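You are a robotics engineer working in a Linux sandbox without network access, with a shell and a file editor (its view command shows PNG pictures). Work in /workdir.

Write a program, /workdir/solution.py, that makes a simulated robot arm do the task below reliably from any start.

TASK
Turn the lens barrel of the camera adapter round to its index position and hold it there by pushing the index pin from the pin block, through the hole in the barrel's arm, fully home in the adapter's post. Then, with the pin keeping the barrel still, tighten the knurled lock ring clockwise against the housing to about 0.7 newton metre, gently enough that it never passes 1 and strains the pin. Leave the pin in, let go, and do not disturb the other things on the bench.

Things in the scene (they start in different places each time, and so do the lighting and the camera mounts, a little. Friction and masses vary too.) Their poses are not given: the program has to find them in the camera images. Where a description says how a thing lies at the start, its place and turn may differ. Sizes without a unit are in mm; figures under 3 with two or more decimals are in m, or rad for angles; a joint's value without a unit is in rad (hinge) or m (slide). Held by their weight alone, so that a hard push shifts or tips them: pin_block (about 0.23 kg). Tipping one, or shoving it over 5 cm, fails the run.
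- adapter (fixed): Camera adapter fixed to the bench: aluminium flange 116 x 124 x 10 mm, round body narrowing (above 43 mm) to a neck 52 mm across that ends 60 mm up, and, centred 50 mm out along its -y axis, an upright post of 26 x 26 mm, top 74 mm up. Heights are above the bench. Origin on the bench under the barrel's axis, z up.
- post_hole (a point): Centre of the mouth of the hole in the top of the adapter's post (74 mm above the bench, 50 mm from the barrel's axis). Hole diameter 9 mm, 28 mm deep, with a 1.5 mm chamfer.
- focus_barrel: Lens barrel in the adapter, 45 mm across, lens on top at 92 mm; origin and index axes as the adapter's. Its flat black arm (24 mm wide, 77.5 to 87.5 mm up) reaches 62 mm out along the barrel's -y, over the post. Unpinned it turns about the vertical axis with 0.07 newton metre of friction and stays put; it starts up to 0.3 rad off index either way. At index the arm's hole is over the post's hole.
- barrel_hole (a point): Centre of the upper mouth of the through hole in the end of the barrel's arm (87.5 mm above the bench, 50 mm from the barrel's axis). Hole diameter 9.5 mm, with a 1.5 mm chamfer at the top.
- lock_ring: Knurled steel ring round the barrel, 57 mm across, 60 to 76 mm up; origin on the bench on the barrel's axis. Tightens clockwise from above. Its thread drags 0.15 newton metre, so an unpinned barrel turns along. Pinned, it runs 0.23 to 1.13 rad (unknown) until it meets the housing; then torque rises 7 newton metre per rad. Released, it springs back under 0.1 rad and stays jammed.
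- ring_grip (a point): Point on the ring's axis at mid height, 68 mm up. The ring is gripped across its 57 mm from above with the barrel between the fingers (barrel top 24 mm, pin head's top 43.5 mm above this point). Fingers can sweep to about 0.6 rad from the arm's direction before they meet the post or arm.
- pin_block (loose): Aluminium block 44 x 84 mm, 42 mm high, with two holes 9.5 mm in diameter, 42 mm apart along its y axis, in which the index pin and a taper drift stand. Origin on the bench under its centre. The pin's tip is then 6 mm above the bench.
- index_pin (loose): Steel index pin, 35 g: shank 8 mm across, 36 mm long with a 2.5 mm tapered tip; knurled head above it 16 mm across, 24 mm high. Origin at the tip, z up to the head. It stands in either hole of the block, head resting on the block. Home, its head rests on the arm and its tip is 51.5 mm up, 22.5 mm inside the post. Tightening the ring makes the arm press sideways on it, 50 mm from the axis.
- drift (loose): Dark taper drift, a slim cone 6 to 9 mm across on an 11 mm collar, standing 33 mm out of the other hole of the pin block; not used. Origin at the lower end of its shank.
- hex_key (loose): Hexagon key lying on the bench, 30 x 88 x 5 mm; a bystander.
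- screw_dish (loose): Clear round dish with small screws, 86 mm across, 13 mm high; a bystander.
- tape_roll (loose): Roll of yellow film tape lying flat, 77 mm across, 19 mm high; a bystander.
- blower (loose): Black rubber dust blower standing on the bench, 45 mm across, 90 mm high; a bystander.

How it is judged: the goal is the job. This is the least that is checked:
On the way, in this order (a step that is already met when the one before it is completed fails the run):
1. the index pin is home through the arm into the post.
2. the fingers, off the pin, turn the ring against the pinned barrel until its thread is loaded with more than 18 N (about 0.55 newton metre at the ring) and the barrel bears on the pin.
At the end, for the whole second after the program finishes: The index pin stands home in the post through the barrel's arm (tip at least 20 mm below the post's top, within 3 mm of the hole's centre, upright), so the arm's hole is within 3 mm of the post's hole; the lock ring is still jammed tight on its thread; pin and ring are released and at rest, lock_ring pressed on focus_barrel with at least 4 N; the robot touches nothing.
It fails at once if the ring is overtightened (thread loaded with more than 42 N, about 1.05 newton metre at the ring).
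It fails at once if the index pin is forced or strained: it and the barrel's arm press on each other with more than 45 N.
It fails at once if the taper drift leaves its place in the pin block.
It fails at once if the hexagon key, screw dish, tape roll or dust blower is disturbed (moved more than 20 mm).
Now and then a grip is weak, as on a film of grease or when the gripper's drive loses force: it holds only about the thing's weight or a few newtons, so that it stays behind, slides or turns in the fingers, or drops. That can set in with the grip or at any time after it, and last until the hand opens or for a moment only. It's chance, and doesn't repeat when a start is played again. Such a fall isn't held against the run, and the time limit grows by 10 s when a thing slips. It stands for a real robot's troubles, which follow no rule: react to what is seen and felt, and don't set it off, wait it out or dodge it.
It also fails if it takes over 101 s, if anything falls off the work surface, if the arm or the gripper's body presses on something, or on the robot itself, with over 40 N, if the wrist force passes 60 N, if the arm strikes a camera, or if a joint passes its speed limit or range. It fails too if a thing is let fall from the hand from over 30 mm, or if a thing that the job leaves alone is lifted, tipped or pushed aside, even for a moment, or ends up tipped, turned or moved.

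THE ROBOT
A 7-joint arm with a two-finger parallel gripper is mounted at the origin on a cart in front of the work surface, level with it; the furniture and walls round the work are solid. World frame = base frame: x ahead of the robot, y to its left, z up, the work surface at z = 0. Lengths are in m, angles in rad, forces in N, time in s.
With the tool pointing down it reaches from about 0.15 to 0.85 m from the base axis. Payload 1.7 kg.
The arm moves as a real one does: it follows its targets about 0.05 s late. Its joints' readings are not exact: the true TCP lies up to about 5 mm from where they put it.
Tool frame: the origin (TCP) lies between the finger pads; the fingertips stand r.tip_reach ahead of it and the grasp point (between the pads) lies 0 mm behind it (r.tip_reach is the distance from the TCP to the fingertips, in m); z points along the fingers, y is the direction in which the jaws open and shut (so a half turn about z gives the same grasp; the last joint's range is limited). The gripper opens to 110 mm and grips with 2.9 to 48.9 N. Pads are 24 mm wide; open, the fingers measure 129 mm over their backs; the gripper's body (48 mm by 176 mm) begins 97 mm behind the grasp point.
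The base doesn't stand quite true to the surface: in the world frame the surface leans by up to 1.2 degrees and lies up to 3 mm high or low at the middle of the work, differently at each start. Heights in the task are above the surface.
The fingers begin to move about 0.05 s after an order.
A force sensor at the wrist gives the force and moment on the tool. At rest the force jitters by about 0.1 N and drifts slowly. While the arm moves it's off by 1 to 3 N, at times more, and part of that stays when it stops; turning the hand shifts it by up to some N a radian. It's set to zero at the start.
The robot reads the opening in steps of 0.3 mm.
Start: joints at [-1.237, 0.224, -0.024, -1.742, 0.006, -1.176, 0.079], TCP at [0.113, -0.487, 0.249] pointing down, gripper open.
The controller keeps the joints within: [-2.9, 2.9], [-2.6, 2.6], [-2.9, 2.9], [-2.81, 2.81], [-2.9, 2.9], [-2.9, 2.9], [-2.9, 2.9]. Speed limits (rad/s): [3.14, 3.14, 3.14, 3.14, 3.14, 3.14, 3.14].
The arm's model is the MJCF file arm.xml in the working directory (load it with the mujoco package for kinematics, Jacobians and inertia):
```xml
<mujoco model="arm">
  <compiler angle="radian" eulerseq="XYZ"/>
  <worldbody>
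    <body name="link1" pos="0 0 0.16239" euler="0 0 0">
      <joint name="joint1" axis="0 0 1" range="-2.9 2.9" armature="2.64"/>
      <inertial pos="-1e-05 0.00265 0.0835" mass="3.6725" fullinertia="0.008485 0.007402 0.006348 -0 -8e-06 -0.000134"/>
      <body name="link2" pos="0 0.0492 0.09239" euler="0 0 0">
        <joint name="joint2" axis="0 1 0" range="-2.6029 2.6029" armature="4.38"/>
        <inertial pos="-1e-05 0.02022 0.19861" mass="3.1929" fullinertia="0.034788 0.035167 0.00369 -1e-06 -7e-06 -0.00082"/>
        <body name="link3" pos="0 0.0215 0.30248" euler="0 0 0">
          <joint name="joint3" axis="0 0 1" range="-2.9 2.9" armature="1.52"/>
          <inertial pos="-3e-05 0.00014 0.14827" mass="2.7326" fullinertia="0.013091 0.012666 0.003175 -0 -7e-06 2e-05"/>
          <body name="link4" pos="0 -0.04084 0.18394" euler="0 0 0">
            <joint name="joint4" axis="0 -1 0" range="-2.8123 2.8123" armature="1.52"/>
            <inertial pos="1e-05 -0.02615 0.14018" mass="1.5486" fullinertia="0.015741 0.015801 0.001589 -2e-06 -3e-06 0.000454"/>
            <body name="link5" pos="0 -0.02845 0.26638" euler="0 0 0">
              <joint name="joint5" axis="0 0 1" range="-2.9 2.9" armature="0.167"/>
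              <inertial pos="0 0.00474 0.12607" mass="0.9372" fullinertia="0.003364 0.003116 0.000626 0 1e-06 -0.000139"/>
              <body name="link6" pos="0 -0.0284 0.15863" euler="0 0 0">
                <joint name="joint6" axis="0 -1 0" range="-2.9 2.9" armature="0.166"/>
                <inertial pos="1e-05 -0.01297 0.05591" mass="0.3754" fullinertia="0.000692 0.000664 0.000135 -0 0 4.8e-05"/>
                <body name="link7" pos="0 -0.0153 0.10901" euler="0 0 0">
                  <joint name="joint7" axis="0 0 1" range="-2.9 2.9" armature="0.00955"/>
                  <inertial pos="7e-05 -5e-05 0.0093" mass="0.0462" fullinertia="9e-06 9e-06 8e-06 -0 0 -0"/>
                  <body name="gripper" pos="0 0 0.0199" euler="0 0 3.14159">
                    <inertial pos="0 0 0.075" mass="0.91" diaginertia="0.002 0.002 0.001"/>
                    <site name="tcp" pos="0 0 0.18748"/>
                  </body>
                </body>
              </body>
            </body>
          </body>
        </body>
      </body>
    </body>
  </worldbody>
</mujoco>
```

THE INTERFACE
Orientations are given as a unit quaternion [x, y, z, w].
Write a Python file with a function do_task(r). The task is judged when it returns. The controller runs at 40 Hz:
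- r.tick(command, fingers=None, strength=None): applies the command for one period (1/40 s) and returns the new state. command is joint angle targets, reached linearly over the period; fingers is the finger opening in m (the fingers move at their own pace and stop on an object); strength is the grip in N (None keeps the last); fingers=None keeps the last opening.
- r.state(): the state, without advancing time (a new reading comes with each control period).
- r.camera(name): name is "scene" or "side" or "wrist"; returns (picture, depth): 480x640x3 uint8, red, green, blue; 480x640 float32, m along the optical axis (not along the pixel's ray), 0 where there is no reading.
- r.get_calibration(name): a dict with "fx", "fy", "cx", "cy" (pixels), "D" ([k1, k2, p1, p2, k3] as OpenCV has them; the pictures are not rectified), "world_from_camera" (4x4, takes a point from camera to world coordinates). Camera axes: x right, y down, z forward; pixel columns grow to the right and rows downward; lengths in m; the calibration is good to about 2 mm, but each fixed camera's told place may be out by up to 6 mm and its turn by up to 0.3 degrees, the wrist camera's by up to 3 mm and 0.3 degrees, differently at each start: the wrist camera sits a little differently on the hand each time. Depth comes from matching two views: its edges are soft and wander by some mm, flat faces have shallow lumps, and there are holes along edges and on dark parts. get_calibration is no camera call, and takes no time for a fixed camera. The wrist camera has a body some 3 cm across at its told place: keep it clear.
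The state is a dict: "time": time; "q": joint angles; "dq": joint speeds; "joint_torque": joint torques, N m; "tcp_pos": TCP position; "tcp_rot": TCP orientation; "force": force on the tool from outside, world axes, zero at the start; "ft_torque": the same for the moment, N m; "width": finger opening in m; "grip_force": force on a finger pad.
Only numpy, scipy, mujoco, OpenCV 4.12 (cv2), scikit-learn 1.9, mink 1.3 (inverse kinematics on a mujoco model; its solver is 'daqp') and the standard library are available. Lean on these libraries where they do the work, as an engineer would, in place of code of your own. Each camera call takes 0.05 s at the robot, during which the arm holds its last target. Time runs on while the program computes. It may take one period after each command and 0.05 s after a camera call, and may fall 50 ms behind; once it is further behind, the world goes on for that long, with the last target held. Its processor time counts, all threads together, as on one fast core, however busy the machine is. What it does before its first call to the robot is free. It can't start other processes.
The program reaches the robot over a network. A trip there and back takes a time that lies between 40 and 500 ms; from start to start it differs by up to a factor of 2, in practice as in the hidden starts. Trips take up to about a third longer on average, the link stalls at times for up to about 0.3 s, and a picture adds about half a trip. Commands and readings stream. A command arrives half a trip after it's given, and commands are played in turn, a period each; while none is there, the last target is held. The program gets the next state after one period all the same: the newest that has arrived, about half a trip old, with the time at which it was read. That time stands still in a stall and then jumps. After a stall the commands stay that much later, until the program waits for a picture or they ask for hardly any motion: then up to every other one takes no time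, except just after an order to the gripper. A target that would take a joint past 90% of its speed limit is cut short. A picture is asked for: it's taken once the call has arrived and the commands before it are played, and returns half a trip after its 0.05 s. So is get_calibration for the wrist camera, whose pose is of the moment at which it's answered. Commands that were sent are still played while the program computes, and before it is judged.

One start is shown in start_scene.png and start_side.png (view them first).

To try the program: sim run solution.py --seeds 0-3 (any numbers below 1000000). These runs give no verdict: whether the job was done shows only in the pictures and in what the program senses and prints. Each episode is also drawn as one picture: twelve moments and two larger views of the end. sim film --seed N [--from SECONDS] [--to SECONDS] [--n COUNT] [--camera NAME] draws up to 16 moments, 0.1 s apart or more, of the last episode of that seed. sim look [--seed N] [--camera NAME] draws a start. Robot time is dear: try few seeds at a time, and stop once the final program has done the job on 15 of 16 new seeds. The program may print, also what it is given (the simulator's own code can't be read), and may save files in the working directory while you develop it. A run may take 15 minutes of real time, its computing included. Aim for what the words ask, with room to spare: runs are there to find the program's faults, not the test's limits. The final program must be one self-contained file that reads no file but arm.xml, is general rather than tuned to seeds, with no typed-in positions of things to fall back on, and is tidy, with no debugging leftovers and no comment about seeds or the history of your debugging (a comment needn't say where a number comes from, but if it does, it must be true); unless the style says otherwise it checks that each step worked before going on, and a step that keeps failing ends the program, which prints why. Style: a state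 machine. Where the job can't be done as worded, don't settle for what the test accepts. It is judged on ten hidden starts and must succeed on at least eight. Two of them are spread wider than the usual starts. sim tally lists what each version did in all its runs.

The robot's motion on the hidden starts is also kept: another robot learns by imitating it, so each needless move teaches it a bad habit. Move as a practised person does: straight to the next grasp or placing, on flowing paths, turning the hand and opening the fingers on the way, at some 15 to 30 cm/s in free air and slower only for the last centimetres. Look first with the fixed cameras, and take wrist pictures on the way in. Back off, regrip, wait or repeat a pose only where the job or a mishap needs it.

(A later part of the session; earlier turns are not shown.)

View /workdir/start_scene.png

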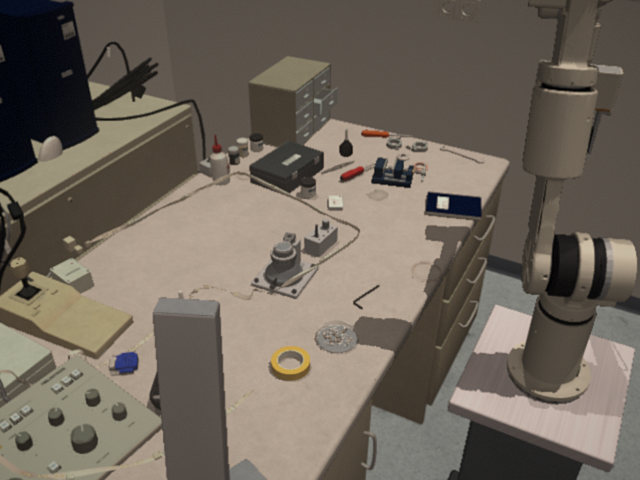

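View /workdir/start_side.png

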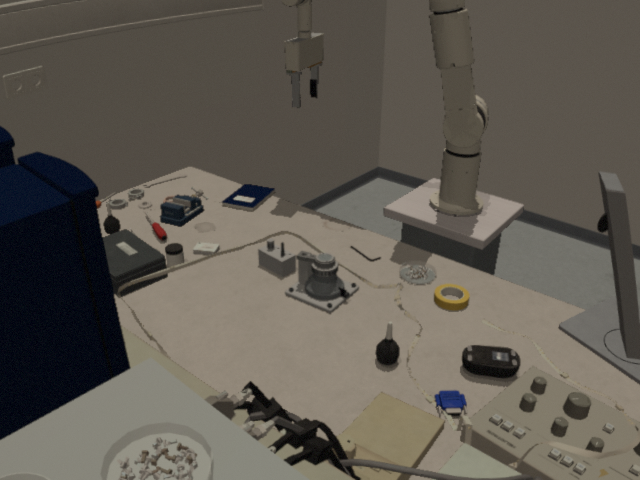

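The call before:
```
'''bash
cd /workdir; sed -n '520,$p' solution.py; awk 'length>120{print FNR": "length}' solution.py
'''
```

```text

def hand_at(position, yaw, pitch=0.0):
    return np.r_[position, yaw, pitch, 0.0]


def raised(hand, height):
    return hand + np.r_[height * Z, 0, 0, 0]


def hand_matrix(hand):
    return pose(hand[:3], turn((hand[3] - np.pi / 2) * Z) @ turn(-hand[4] * Y) @ turn(hand[5] * X) @ FLIP)


def hand_from(matrix, near_yaw):
    yaw, pitch, roll = Rotation.from_matrix(matrix[:3, :3] @ FLIP).as_euler("ZYX")
    return np.r_[matrix[:3, 3], near_yaw + wrap(yaw + np.pi / 2 - near_yaw), -pitch, roll]


def middle_yaw(position):
    """The hand's yaw at a place when the last joint is in the middle of its range."""
    return np.arctan2(position[1], position[0]) + np.pi / 2


def reachable_yaw(position, yaw):
    middle = middle_yaw(position)
    return middle + np.clip(wrap(yaw - middle), -YAW_RANGE, YAW_RANGE)


def tool_pose(state):
    return pose(state["tcp_pos"], Rotation.from_quat(state["tcp_rot"]).as_matrix())


def blend(start, legs, ease):
    """Hand poses a period apart along straight (pose, speed) legs, with corners rounded over `ease` s."""
    knots, times = [start], [0.0]
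    for hand, speed in legs:
        change = hand - knots[-1]
        travel, rotation = np.linalg.norm(change[:3]), abs(change[3]) + 1.3 * abs(change[4])
        times.append(times[-1] + max(travel / speed, rotation / TURN_RATE, 1e-3))
        knots.append(hand)
    half = round(ease / PERIOD / 2)
    clock = np.arange(1 - half, times[-1] / PERIOD + half) * PERIOD
    path = np.array([np.interp(clock, times, column) for column in np.transpose(knots)]).T
    window = np.hanning(2 * half + 1)
    return convolve1d(path, window / window.sum(), axis=0, mode="nearest")


class Robot:
    """Cartesian moves and wrist pictures. Poses are in the bench frame of the latest picture."""

    def __init__(self, r):
        self.r = r
        model = mujoco.MjModel.from_xml_path("arm.xml")
        self.joints = mink.Configuration(model)
        self.reach = mink.FrameTask("tcp", "site", position_cost=1.0, orientation_cost=0.3)
        self.posture = mink.PostureTask(model, cost=[1e-4, 1e-4, 1e-2, 1e-4, 1e-4, 1e-4, 1e-4])
        self.limits = [mink.ConfigurationLimit(model, min_distance_from_limits=0.03)]
        self.state = r.state()
        self.history = deque([self.state], maxlen=5)
        self.joints.update(self.state["q"])
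        self.posture.set_target(self.state["q"])
        self.bench = np.eye(4)
        self.target = hand_from(tool_pose(self.state), middle_yaw(self.state["tcp_pos"]))
        self.lens = self.mount = self.unloaded = None

    def use_bench(self, bench):
        self.target = hand_from(np.linalg.inv(bench) @ self.bench @ hand_matrix(self.target), self.target[3])
        self.bench = bench

    def solve(self, hand):
        self.reach.set_target(mink.SE3.from_matrix(self.bench @ hand_matrix(hand)))
        for _ in range(2):
            step = mink.solve_ik(self.joints, [self.reach, self.posture], 1.0, "daqp", 1e-8, limits=self.limits)
            self.joints.integrate_inplace(step, 1.0)
        return self.joints.q

    def can_reach(self, hand):
        """Whether the arm gets from its target to `hand` without a jump, a joint limit or a straight elbow."""
        start = self.joints.q
        path = np.array([self.solve(between) for between in np.linspace(self.target, hand, 20)])
        error = np.linalg.norm(self.reach.compute_error(self.joints))
        self.joints.update(start)
        return (error < 1e-3 and abs(np.diff(path, axis=0)).max() < 0.3
                and abs(path[-1]).max() < 2.8 and abs(path[-1, 3]) > 0.7)

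    def tick(self, hand, fingers=None, strength=None):
        self.target = hand
        self.state = self.r.tick(self.solve(hand), fingers, strength)
        if self.state["time"] > self.history[-1]["time"]:
            self.history.append(self.state)

    def move(self, legs, ease=0.45, fingers=None, abort=None):
        """Follow (pose, speed) legs; brakes and returns False if `abort()` comes true."""
        path = blend(self.target, legs, ease)
        for i, hand in enumerate(path):
            self.tick(hand, fingers)
            if abort and abort():
                speed = np.linalg.norm(hand[:3] - path[max(i - 1, 0), :3]) / PERIOD
                for j in i + np.cumsum(np.linspace(1, 0, 2 + int(speed / PERIOD))[1:-1]):
                    self.tick(np.array([np.interp(j, np.arange(len(path)), column) for column in path.T]))
                return False
        return True

    def hold(self, seconds, fingers=None, until=None):
        """Stay put for `seconds`, or until `until()` comes true."""
        for _ in range(round(seconds / PERIOD)):
            self.tick(self.target, fingers)
            if until and until():
                break

    def grip(self, size, strength):
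        """Close on a thing `size` across; returns whether it is held firmly.

        Keeps the last force and moment felt before the pads touched in `unloaded`.
        """
        def is_open():
            return self.width > size + 0.002

        def firm():
            return self.state["grip_force"] > 0.6 * strength

        if not is_open():
            self.hold(1.0, until=is_open)
        for _ in range(round(1.5 / PERIOD)):
            if is_open():
                self.unloaded = self.felt("force"), self.felt("ft_torque")
            self.tick(self.target, size - 0.004, strength)
            if firm() or all(state["width"] < size + 0.001 for state in self.history):
                break
        return firm() and abs(self.width - size) < 0.003

    def look(self, settle=0.2):
        """Take a wrist picture once the arm has settled, and change to its bench frame."""
        self.hold(settle)
        images = self.r.camera("wrist")
        self.state = self.r.state()
        self.history.extend([self.state] * 3)
        picture = Picture(images, self.lens, tool_pose(self.state) @ self.mount).level()
        self.use_bench(picture.bench)
        return picture

    @property
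    def tool(self):
        """The tool's pose as last read."""
        return np.linalg.inv(self.bench) @ tool_pose(self.state)

    @property
    def width(self):
        return self.state["width"]

    def felt(self, key):
        """Smoothed "force" or "ft_torque"."""
        return np.median([state[key] for state in self.history], axis=0) @ self.bench[:3, :3]


# ---------------------------------------------------------------- the job

MAX_TRIES = 5  # visits to any one state
FULL_OPENING, LOOK_OPENING, PIN_OPENING, WIDE_OPENING = 0.110, 0.060, 0.034, 0.075
PIN_STRENGTH, RING_STRENGTH = 12.0, 35.0  # N; the pin slides in the fingers before it can be forced
GRIP_BELOW_TOP = 0.009
SWING_TIP = POST_TOP + 0.004
RING_GRIP_HEIGHT = 0.070
RING_SWEEP = (0.74, -0.8)  # hand's yaw from the adapter's; the fingers stay clear of the post
DRAG_TORQUE, JAM_TORQUE, GOAL_TORQUE, SAFE_TORQUE = 0.15, 0.45, 0.70, 0.90
FELT_STIFFNESS = 2.2  # N m per rad of the hand: the ring in series with the pads and the pin
LYING_PITCH, LYING_STRENGTH = -np.pi / 4, 18.0
PAD_HALF_WIDTH = 0.012

# Ways to take a lying pin from above: across the head, across the shank, or end to end.
Grasp = namedtuple("Grasp", "along aside turn size")
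LYING_GRASPS = (
    [Grasp(along, 0, angle, size) for angle in (0, np.pi)
     for along, size in ((0.046, 2 * HEAD_RADIUS), (0.058, 2 * HEAD_RADIUS), (0.021, 2 * SHANK_RADIUS))]
    + [Grasp(PIN_LENGTH / 2, aside, angle, PIN_LENGTH) for angle in (-np.pi / 2, np.pi / 2) for aside in (0, -0.007, 0.007)])


class Job:
    """State machine: each state is a method that returns the next state, or None when done."""

    def __init__(self, r):
        self.r, self.robot = r, Robot(r)
        self.trouble = None
        self.fixed = []  # pictures from the fixed cameras
        self.block = None  # x, y, yaw
        self.other_blocks = []  # less likely places, until the pin has been seen
        self.adapter = None  # x, y, yaw, barrel's angle off index
        self.head = None  # top of the standing pin
        self.lying = None  # the fallen pin
        self.held = None  # the pin in the tool frame
        self.in_arm = False
        self.torque = 0.0
        self.ring_hold = DRAG_TORQUE  # torque that it takes to start the ring turning
        self.views = []  # wrist pictures of the fallen pin

    def run(self):
        state, visits = self.survey_bench, Counter()
        while state:
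            visits[state.__name__] += 1
            if visits[state.__name__] > MAX_TRIES:
                print(f"Stopped: {state.__name__} keeps failing: {self.trouble}")
                return
            state = state()

    def mishap(self, trouble, state):
        self.trouble = trouble
        print(f"{self.robot.state['time']:.1f} s: {trouble}")
        return state

    def give_up(self, trouble):
        print(f"Stopped: {trouble}")

    def on_hole_circle(self, angle, height):
        x, y, yaw = self.adapter[:3]
        return apply(planar(x, y, yaw + angle), (0, -HOLE_OFFSET, height))

    def hand_for_tip(self, tip, yaw):
        """Hand pose that holds the pin upright with its tip at `tip`."""
        hand = hand_at((0, 0, 0), yaw, pitch_of(self.held))
        hand[:3] = tip - apply(hand_matrix(hand), self.held.tip)
        return hand

    def finger_depth(self, pitch):
        """How far the fingers' lowest corner is below the TCP."""
        return self.r.tip_reach * np.cos(pitch) + PAD_HALF_WIDTH * abs(np.sin(pitch))

    def rise_to(self, height, speed=0.16):
        """A leg straight up to at least `height`."""
        hand = self.robot.target.copy()
        hand[2] = max(hand[2], height)
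        return hand, speed

    def legs_down_to(self, hand):
        """Legs to `hand` that end with a straight descent, keeping high if it is far off."""
        start = self.robot.target
        legs = [(raised(hand, 0.03), 0.18), (hand, 0.1)]
        if np.linalg.norm(start[:2] - hand[:2]) > 0.05 or abs(start[3] - hand[3]) > 0.5:
            return [(np.r_[hand[:2], max(start[2] - 0.03, 0.135, legs[0][0][2]), hand[3:]], 0.22)] + legs
        return legs if start[2] > legs[0][0][2] else legs[1:]

    def pin_gone(self):
        return self.robot.width < 2 * HEAD_RADIUS - 0.003

    def bumped(self, limit):
        """A test for the force changing by more than `limit` from what it is now."""
        rest = self.robot.felt("force")
        return lambda: np.linalg.norm(self.robot.felt("force") - rest) > limit

    # ---- fetching the pin

    def survey_bench(self):
        r, robot = self.r, self.robot
        self.fixed = []
        for name in ("scene", "side"):
            calibration = r.get_calibration(name)
            self.fixed.append(Picture(r.camera(name), Lens(calibration), calibration["world_from_camera"]).level())
        calibration = r.get_calibration("wrist")
        told = np.linalg.inv(tool_pose(r.state())) @ calibration["world_from_camera"]
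        robot.lens = Lens(calibration)
        robot.mount, quality = calibrate_mount(r.camera("wrist"), robot.lens, told, FULL_OPENING)
        found = survey(self.fixed)
        if quality < 0.5:
            return self.mishap("the wrist camera does not show the finger pads", self.survey_bench)
        if found is None:
            return self.mishap("the fixed cameras do not show the adapter and the block", self.survey_bench)
        self.adapter, (self.block, *self.other_blocks) = np.r_[found[0], 0], found[1]
        robot.use_bench(self.fixed[0].bench)
        return self.look_at_block

    def block_yaw(self):
        """A yaw near the adapter's that keeps the fingers clear of the drift."""
        yaw = self.adapter[2]
        across = wrap(self.block[2] - yaw, np.pi)
        return reachable_yaw(self.block, yaw + across - np.clip(across, -0.5, 0.5))

    def look_at_block(self):
        self.robot.move([(hand_at((*self.block[:2], 0.135), self.block_yaw()), 0.28)], 0.7, LOOK_OPENING)
        if self.see_pin_in_block(self.robot.look()):
            self.other_blocks = []
            return self.grasp_standing_pin
        if self.other_blocks:
            self.other_blocks.append(self.block)
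            self.block = self.other_blocks.pop(0)
            return self.mishap("no pin stands where the block seemed to be", self.look_at_block)
        return self.mishap("the pin is not seen in the block", self.find_pin)

    def see_pin_in_block(self, picture):
        self.head = find_head(picture, self.block, 0.06, [BLOCK_TOP + PIN_LENGTH - SHANK_LENGTH])
        self.in_arm = False
        return self.head is not None

    def see_pin_in_arm(self, picture):
        tops = np.arange(HOME_TIP, ARM_TOP, 0.003) + PIN_LENGTH
        self.head = find_head(picture, self.on_hole_circle(self.adapter[3], 0), 0.025, tops)
        self.in_arm = self.head is not None
        return self.in_arm

    def grasp_standing_pin(self):
        robot = self.robot
        yaw = reachable_yaw(self.head, self.adapter[2]) if self.in_arm else self.block_yaw()
        grasp = hand_at(self.head - GRIP_BELOW_TOP * Z, yaw)
        if not robot.move(self.legs_down_to(grasp), fingers=PIN_OPENING, abort=self.bumped(12)):
            return self.mishap("the fingers met something on the way to the pin", self.find_pin)
        if not robot.grip(2 * HEAD_RADIUS, PIN_STRENGTH):
            if self.pin_gone():
                return self.mishap("the fingers missed the pin", self.find_pin)
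            robot.hold(0.1, PIN_OPENING)
            return self.mishap("the grip on the pin is weak", self.grasp_standing_pin)
        self.held = held_pin(0, -GRIP_BELOW_TOP, 0)
        in_post = self.head[2] < POST_TOP + PIN_LENGTH - 0.004 and abs(self.adapter[3]) < 0.06
        return self.push_pin if self.in_arm and in_post else self.carry_pin

    # ---- indexing the barrel

    def carry_pin(self):
        """Bring the pin over the post, and see the adapter and the held pin in one picture."""
        robot = self.robot
        pitch, yaw = pitch_of(self.held), self.adapter[2]
        if abs(pitch) > 0.3:  # lean across the arm's reach, where the wrist is far from straight
            sideways = middle_yaw(self.adapter) - np.pi / 2
            yaw = sideways + np.clip(wrap(yaw - sideways), -0.3, 0.3)
        yaw = reachable_yaw(self.adapter, yaw)
        back = apply(planar(0, 0, yaw), (0, 0.012 + 0.1 * max(np.sin(pitch), 0), 0))
        view = self.hand_for_tip(self.on_hole_circle(0, LENS_TOP + 0.022) + back, yaw)
        near = np.linalg.norm(robot.target[:2] - view[:2]) < 0.05
        if not robot.move([self.rise_to(view[2] - (0.01 if near else 0.02)), (view, 0.22)], 0.6, abort=self.pin_gone):
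            return self.mishap("the pin slipped from the fingers", self.find_pin)
        picture = robot.look()
        if self.pin_gone():
            return self.mishap("the pin slipped from the fingers", self.find_pin)
        adapter = find_adapter(picture, self.adapter, 0.5)
        if adapter is None:
            adapter = find_adapter(picture, self.adapter, np.pi)
< truncated 47 characters >l, self.held)
        if adapter is None or held is None:
            return self.mishap("the adapter or the held pin is not seen clearly", self.carry_pin)
        self.adapter, self.held = adapter, held
        return self.index_barrel

    def index_barrel(self):
        """Lower the pin into the arm's hole, swing the arm over the post and go on into it."""
        yaw, angle = self.robot.target[3], self.adapter[3]

        def leg(angle, height, speed):
            return self.hand_for_tip(self.on_hole_circle(angle, height), yaw), speed

        legs = [leg(angle, LENS_TOP + 0.006, 0.12), leg(angle, SWING_TIP, 0.035)]
        legs += [leg(part * angle, SWING_TIP, 0.035) for part in (2 / 3, 1 / 3, 0)]
        return self.push_pin(legs + [leg(0, SWING_TIP - 0.001, 0.007)])

    def push_pin(self, lead_in=()):
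        robot = self.robot
        yaw = robot.target[3]
        home = self.hand_for_tip(self.on_hole_circle(0, HOME_TIP - 0.001), yaw)
        home[2] = max(home[2], ARM_TOP + 0.001 + self.finger_depth(home[4]))
        entered = self.hand_for_tip(self.on_hole_circle(0, POST_TOP - 0.006), yaw)
        nearly = raised(home, 0.003)
        legs = [(hand, speed) for hand, speed in ((entered, 0.014), (nearly, 0.04))
                if home[2] < hand[2] and (lead_in or hand[2] < robot.target[2])]
        blocked = self.bumped(9)
        if robot.move([*lead_in, *legs, (home, 0.012)], 0.3, abort=lambda: blocked() or self.pin_gone()):
            return self.check_pin
        if self.pin_gone():
            return self.mishap("the pin slipped from the fingers", self.find_pin)
        tip = apply(robot.tool, self.held.tip)
        if tip[2] < POST_TOP - 0.012:
            return self.mishap("the pin stopped short of home", self.check_pin)
        return self.mishap("the pin met resistance", self.carry_pin)

    def check_pin(self):
        """Let go of the pin and see that it is home."""
        robot = self.robot
        robot.hold(0.1)
        robot.hold(0.3, WIDE_OPENING)
        if abs(robot.target[4]) > 0.15:
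            robot.move([(hand_at(self.on_hole_circle(0, 0.135), reachable_yaw(self.adapter, self.adapter[2])), 0.1)])
        picture = robot.look(settle=0.1)
        adapter = find_adapter(picture, self.adapter, 0.1)
        if adapter is None:
            return self.mishap("the adapter is not seen clearly", self.find_pin)
        self.adapter = adapter
        if not self.see_pin_in_arm(picture):
            return self.mishap("the pin is not in the arm", self.find_pin)
        if not self.pin_is_home():
            return self.mishap("the pin is not home", self.grasp_standing_pin)
        return self.reach_ring

    def pin_is_home(self):
        off = self.head - self.on_hole_circle(0, HOME_TIP + PIN_LENGTH)
        return np.hypot(*off[:2]) < 0.006 and off[2] < 0.002

    # ---- tightening the ring

    def ring_sweep(self):
        """The hand's first and last yaw on the ring, within the last joint's range."""
        middle = middle_yaw(self.adapter)
        yaws = middle + wrap(self.adapter[2] - middle) + np.array([0, np.pi, -np.pi])
        for yaw in sorted(yaws, key=lambda yaw: abs(yaw - self.robot.target[3])):
            first, last = np.clip(yaw + np.array(RING_SWEEP), middle - YAW_RANGE, middle + YAW_RANGE)
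            if first - last > 0.7:
                break
        return first, last

    def reach_ring(self):
        robot = self.robot
        yaw = self.ring_sweep()[0]
        over = hand_at((*self.adapter[:2], robot.target[2]), yaw)
        if abs(yaw - robot.target[3]) > 1.2:  # the fingers would sweep through the pin
            over[2] = 0.135
        legs = [self.rise_to(over[2]), (over, 0.15), (hand_at((*self.adapter[:2], RING_GRIP_HEIGHT), yaw), 0.1)]
        if not robot.move(legs, fingers=WIDE_OPENING, abort=self.bumped(12)):
            return self.mishap("the fingers met something on the way to the ring", self.find_pin)
        return self.tighten_ring

    def tighten_ring(self):
        """Turn the ring by feel.

        Readings come late, so the hand is never sent further ahead of its last
        reading than the ring's stiffness allows within SAFE_TORQUE.
        """
        robot = self.robot
        start = robot.target.copy()
        if not robot.grip(RING_DIAMETER, RING_STRENGTH):
            return self.mishap("the grip on the ring is weak", self.regrip_ring)
        force_zero, torque_zero = robot.unloaded
        sweep = start[3] - self.ring_sweep()[1]
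        sent, rate, give = 0.0, 0.0, np.zeros(3)
        peak, peak_at = 0.0, 0.0
        for _ in range(round(25 / PERIOD)):
            turned = start[3] - hand_from(robot.tool, start[3])[3]
            torque = (robot.state["ft_torque"] @ robot.bench[:3, :3] - torque_zero)[2]
            steady = (robot.felt("ft_torque") - torque_zero)[2]
            if steady > GOAL_TORQUE - 0.015:
                self.torque = steady
                return self.let_go
            if steady > peak + 0.03:
                peak, peak_at = steady, turned
            self.ring_hold = max(self.ring_hold, min(peak, JAM_TORQUE))
            loose = steady < DRAG_TORQUE / 2 and turned > 0.25
            stalled = peak > DRAG_TORQUE + 0.15 and turned > peak_at + 0.12
            weak = all(state["grip_force"] < 0.4 * RING_STRENGTH for state in robot.history)
            if loose or stalled or weak and turned > 0.02:
                return self.mishap("the fingers slip on the ring", self.regrip_ring)
            if turned > sweep - 0.01:
                return self.mishap("the ring is not tight at the end of the stroke", self.regrip_ring)
            lead = min((SAFE_TORQUE - max(torque, self.ring_hold)) / RING_STIFFNESS,
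                       (GOAL_TORQUE + 0.03 - torque) / FELT_STIFFNESS)
            rate = np.clip((min(turned + lead, sweep) - sent) / 0.06, 0, min(rate + 1.5 * PERIOD, 0.4))
            sent += rate * PERIOD
            push = robot.felt("force") - force_zero
            give = np.clip(give + 5e-5 * PERIOD * (push - np.clip(push, -3, 3)), -0.003, 0.003)
            robot.tick(start + np.r_[give, -sent, 0, 0])
        return self.mishap("the ring's torque does not rise", self.regrip_ring)

    def regrip_ring(self):
        robot = self.robot
        robot.hold(0.25, WIDE_OPENING)
        robot.move([(hand_at((*self.adapter[:2], RING_GRIP_HEIGHT), self.ring_sweep()[0]), 0.1)])
        return self.tighten_ring

    def let_go(self):
        robot = self.robot
        robot.hold(0.25, WIDE_OPENING)
        robot.move([self.rise_to(0.14)])
        self.adapter[3] = 0
        if not (self.see_pin_in_arm(robot.look(settle=0.1)) and self.pin_is_home()):
            return self.give_up("the ring is tight, but the pin is no longer home")
        depth = POST_TOP + PIN_LENGTH - self.head[2]
        print(f"Done: the pin is {depth * 1e3:.1f} mm inside the post and the ring took {self.torque:.2f} N m.")
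        return None

    # ---- recovering a pin that slipped

    def find_pin(self):
        """Look for the pin from here, then from over the block, the adapter and round them."""
        robot = self.robot
        here = robot.target[:2]
        middle = (self.block[:2] + self.adapter[:2]) / 2
        spots = [(*here, 0.16), (*middle, 0.22)]
        spots += [(*(middle + step), 0.24) for step in ((0, 0.15), (0.14, 0), (0, -0.14), (-0.12, 0))]
        robot.hold(0.15, max(PIN_OPENING, robot.width + 0.01))
        for spot in spots:
            view = hand_at(spot, reachable_yaw(spot, self.adapter[2]))
            if not robot.can_reach(view):
                continue
            robot.move([self.rise_to(0.15), (view, 0.22)], 0.5, WIDE_OPENING if spot is spots[0] else FULL_OPENING)
            picture = robot.look()
            if np.linalg.norm(spot[:2] - self.adapter[:2]) < 0.12:
                adapter = find_adapter(picture, self.adapter, 0.3)
                if adapter is not None:
                    self.adapter = adapter
                    if self.see_pin_in_arm(picture):
                        return self.reach_ring if self.pin_is_home() else self.grasp_standing_pin
            if self.see_pin_in_block(picture):
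                return self.grasp_standing_pin if spot is spots[0] and self.head_is_below() else self.look_at_block
            self.lying, self.views = find_lying_pin(picture, spot, 0.22, self.adapter, self.block), [picture]
            if self.lying is not None:
                return self.lift_lying_pin if self.slanted_grasp_fits(self.lying) else self.move_lying_pin
        return self.give_up("the pin is nowhere to be seen")

    def head_is_below(self):
        return np.linalg.norm(self.head[:2] - self.robot.target[:2]) < 0.08

    def crowding(self, hand, opening):
        """How many points on the open hand at `hand` no camera has seen to be free."""
        across = np.outer((-1, 1), opening / 2 + np.array([0, 0.006, 0.013])).ravel()
        fingers = np.array(list(product((-0.014, 0, 0.014), across, (self.r.tip_reach, 0, -0.02, -0.04, -0.07))))
        body = list(product((-0.035, 0.035), np.linspace(-0.1, 0.1, 9), (-0.09, -0.12, -0.16, -0.2)))
        camera = self.robot.mount[:3, 3] + 0.025 * np.r_[np.eye(3), -np.eye(3)]
        crowded = 0
        for points, pictures in ((fingers, self.views), (np.r_[body, camera], self.views + self.fixed)):
            x, y, z = apply(hand_matrix(hand), points).T[..., None]
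            free = [picture.slice(x, y, z) < np.maximum(z - 0.002, 0.0035) for picture in pictures]
            crowded += np.sum(~np.any(free, axis=0))
        return crowded

    def slanted_grasp(self, pin):
        """Hand pose on a lying pin's head from which a quarter turn stands the pin upright."""
        position = pin.at(PIN_LENGTH - 0.0055)
        position[2] += self.finger_depth(LYING_PITCH) + 0.0015 - HEAD_RADIUS
        return hand_at(position, reachable_yaw(position, np.arctan2(pin.axis[0], -pin.axis[1])), LYING_PITCH)

    def slanted_grasp_fits(self, pin):
        hand = self.slanted_grasp(pin)
        return (abs(hand[3] - middle_yaw(hand)) < 2.0 and abs(pin.axis[2]) < 0.2
                and self.crowding(hand, PIN_OPENING) < 4 and self.robot.can_reach(hand))

    def refind_lying_pin(self):
        picture = self.robot.look(0.3)
        pin = find_lying_pin(picture, self.lying.at(SHANK_LENGTH), 0.06, self.adapter, self.block)
        if pin is not None:
            self.lying = pin
            self.views.append(picture)
        return pin is not None

    def upright_grasp(self, pin, grasp):
        position = pin.at(grasp.along) + grasp.aside * np.cross(Z, pin.axis)
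        position[2] += self.r.tip_reach + 0.002 - HEAD_RADIUS
        return hand_at(position, reachable_yaw(position, np.arctan2(pin.axis[0], -pin.axis[1]) + grasp.turn))

    def freest_grasp(self, goal):
        """The grasp from above that has most room where the pin lies and turns the wrist least."""
        def cost(grasp):
            hands = [self.upright_grasp(pin, grasp) for pin in (self.lying, goal)]
            twist = max(abs(hand[3] - middle_yaw(hand)) for hand in hands)
            return (self.crowding(hands[0], grasp.size + 0.012) + 3 * (grasp.size != 2 * HEAD_RADIUS)
                    + 200 * abs(grasp.aside) + 30 * abs(grasp.along - 0.046) + twist + 100 * (twist > YAW_RANGE - 0.01))
        return min(LYING_GRASPS, key=cost)

    def move_lying_pin(self):
        """Pick the pin from above and lay it down where the slanted hand has room."""
        robot = self.robot
        here = self.lying.at(SHANK_LENGTH)
        offsets = sorted(product(np.arange(-0.18, 0.181, 0.03), repeat=2), key=np.linalg.norm)
        spots = (lying_pin(*(here[:2] + offset), HEAD_RADIUS, yaw, 0)
                 for offset in offsets for yaw in middle_yaw(here) + np.array([-1.5, 1.5, -0.8, 0.8]))
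        goal = next((pin for pin in spots if self.bench_is_bare(pin) and self.slanted_grasp_fits(pin)), None)
        if goal is None:
            return self.give_up("there is no room to pick up the fallen pin")
        pick = self.upright_grasp(self.lying, self.freest_grasp(goal))
        robot.move([(np.r_[pick[:2], 0.13, pick[3:]], 0.22)], 0.6, FULL_OPENING)
        if not self.refind_lying_pin():
            return self.mishap("the fallen pin is not where it was seen", self.find_pin)
        grasp = self.freest_grasp(goal)
        pick, place = self.upright_grasp(self.lying, grasp), self.upright_grasp(goal, grasp)
        legs = [(np.r_[pick[:2], 0.11, pick[3:]], 0.05), (raised(pick, 0.02), 0.15), (pick, 0.02)]
        if not robot.move(legs, fingers=grasp.size + 0.012, abort=self.bumped(8)):
            robot.move([(raised(hand_from(robot.tool, pick[3]), 0.002), 0.03)], 0.2)
        if not robot.grip(grasp.size, LYING_STRENGTH):
            return self.mishap("the fingers missed the fallen pin", self.find_pin)
        place = raised(place, 0.001 + robot.target[2] - pick[2])
        legs = [self.rise_to(0.14), (np.r_[place[:2], 0.14, place[3:]], 0.22), (raised(place, 0.015), 0.15), (place, 0.03)]
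        if not robot.move(legs, abort=lambda: robot.width < grasp.size - 0.003):
            return self.mishap("the pin slipped from the fingers", self.find_pin)
        robot.hold(0.3, grasp.size + 0.016)
        self.lying = goal
        return self.lift_lying_pin

    def bench_is_bare(self, pin):
        """Whether the bench round a place for the pin is seen to be empty, but for the pin itself."""
        x, y = grid(pin.at(0.04)[:2], (0.048, 0.048), 0.004)
        height = self.views[0].slice(x, y, 0.0)
        own = pin_distance(np.c_[x.ravel(), y.ravel(), np.full(x.size, HEAD_RADIUS)], self.lying) < 0.012
        return np.mean((abs(height.ravel()) < 0.003) | own) > 0.98

    def lift_lying_pin(self):
        robot = self.robot
        grasp = self.slanted_grasp(self.lying)
        view = grasp + np.r_[0.06 * Z + 0.015 * self.lying.axis, 0, 0, 0]
        legs = [self.rise_to(view[2]), (view, 0.15)]
        if abs(robot.target[3] - view[3]) > 0.3 or np.linalg.norm(robot.target[:2] - view[:2]) > 0.05:
            legs[:1] = [self.rise_to(0.13), (np.r_[view[:2], 0.14, view[3:]], 0.2)]
        robot.move(legs, 0.6, WIDE_OPENING)
        if not self.refind_lying_pin():
            return self.mishap("the fallen pin is not where it was seen", self.find_pin)
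        grasp = self.slanted_grasp(self.lying)
        legs = [(raised(grasp, 0.015), 0.1), (grasp, 0.02)]
        if not robot.move(legs, fingers=PIN_OPENING, abort=self.bumped(10)):
            return self.mishap("the fingers met something on the way to the pin", self.find_pin)
        if not robot.grip(2 * HEAD_RADIUS, LYING_STRENGTH):
            return self.mishap("the fingers missed the fallen pin", self.find_pin)
        pin = self.lying.moved(np.linalg.inv(robot.tool))
        self.held = held_pin(*pin.at(PIN_LENGTH)[::2], pitch_of(pin))
        return self.carry_pin


def do_task(r):
    Job(r).run()
469: 122
694: 125
1091: 123
```

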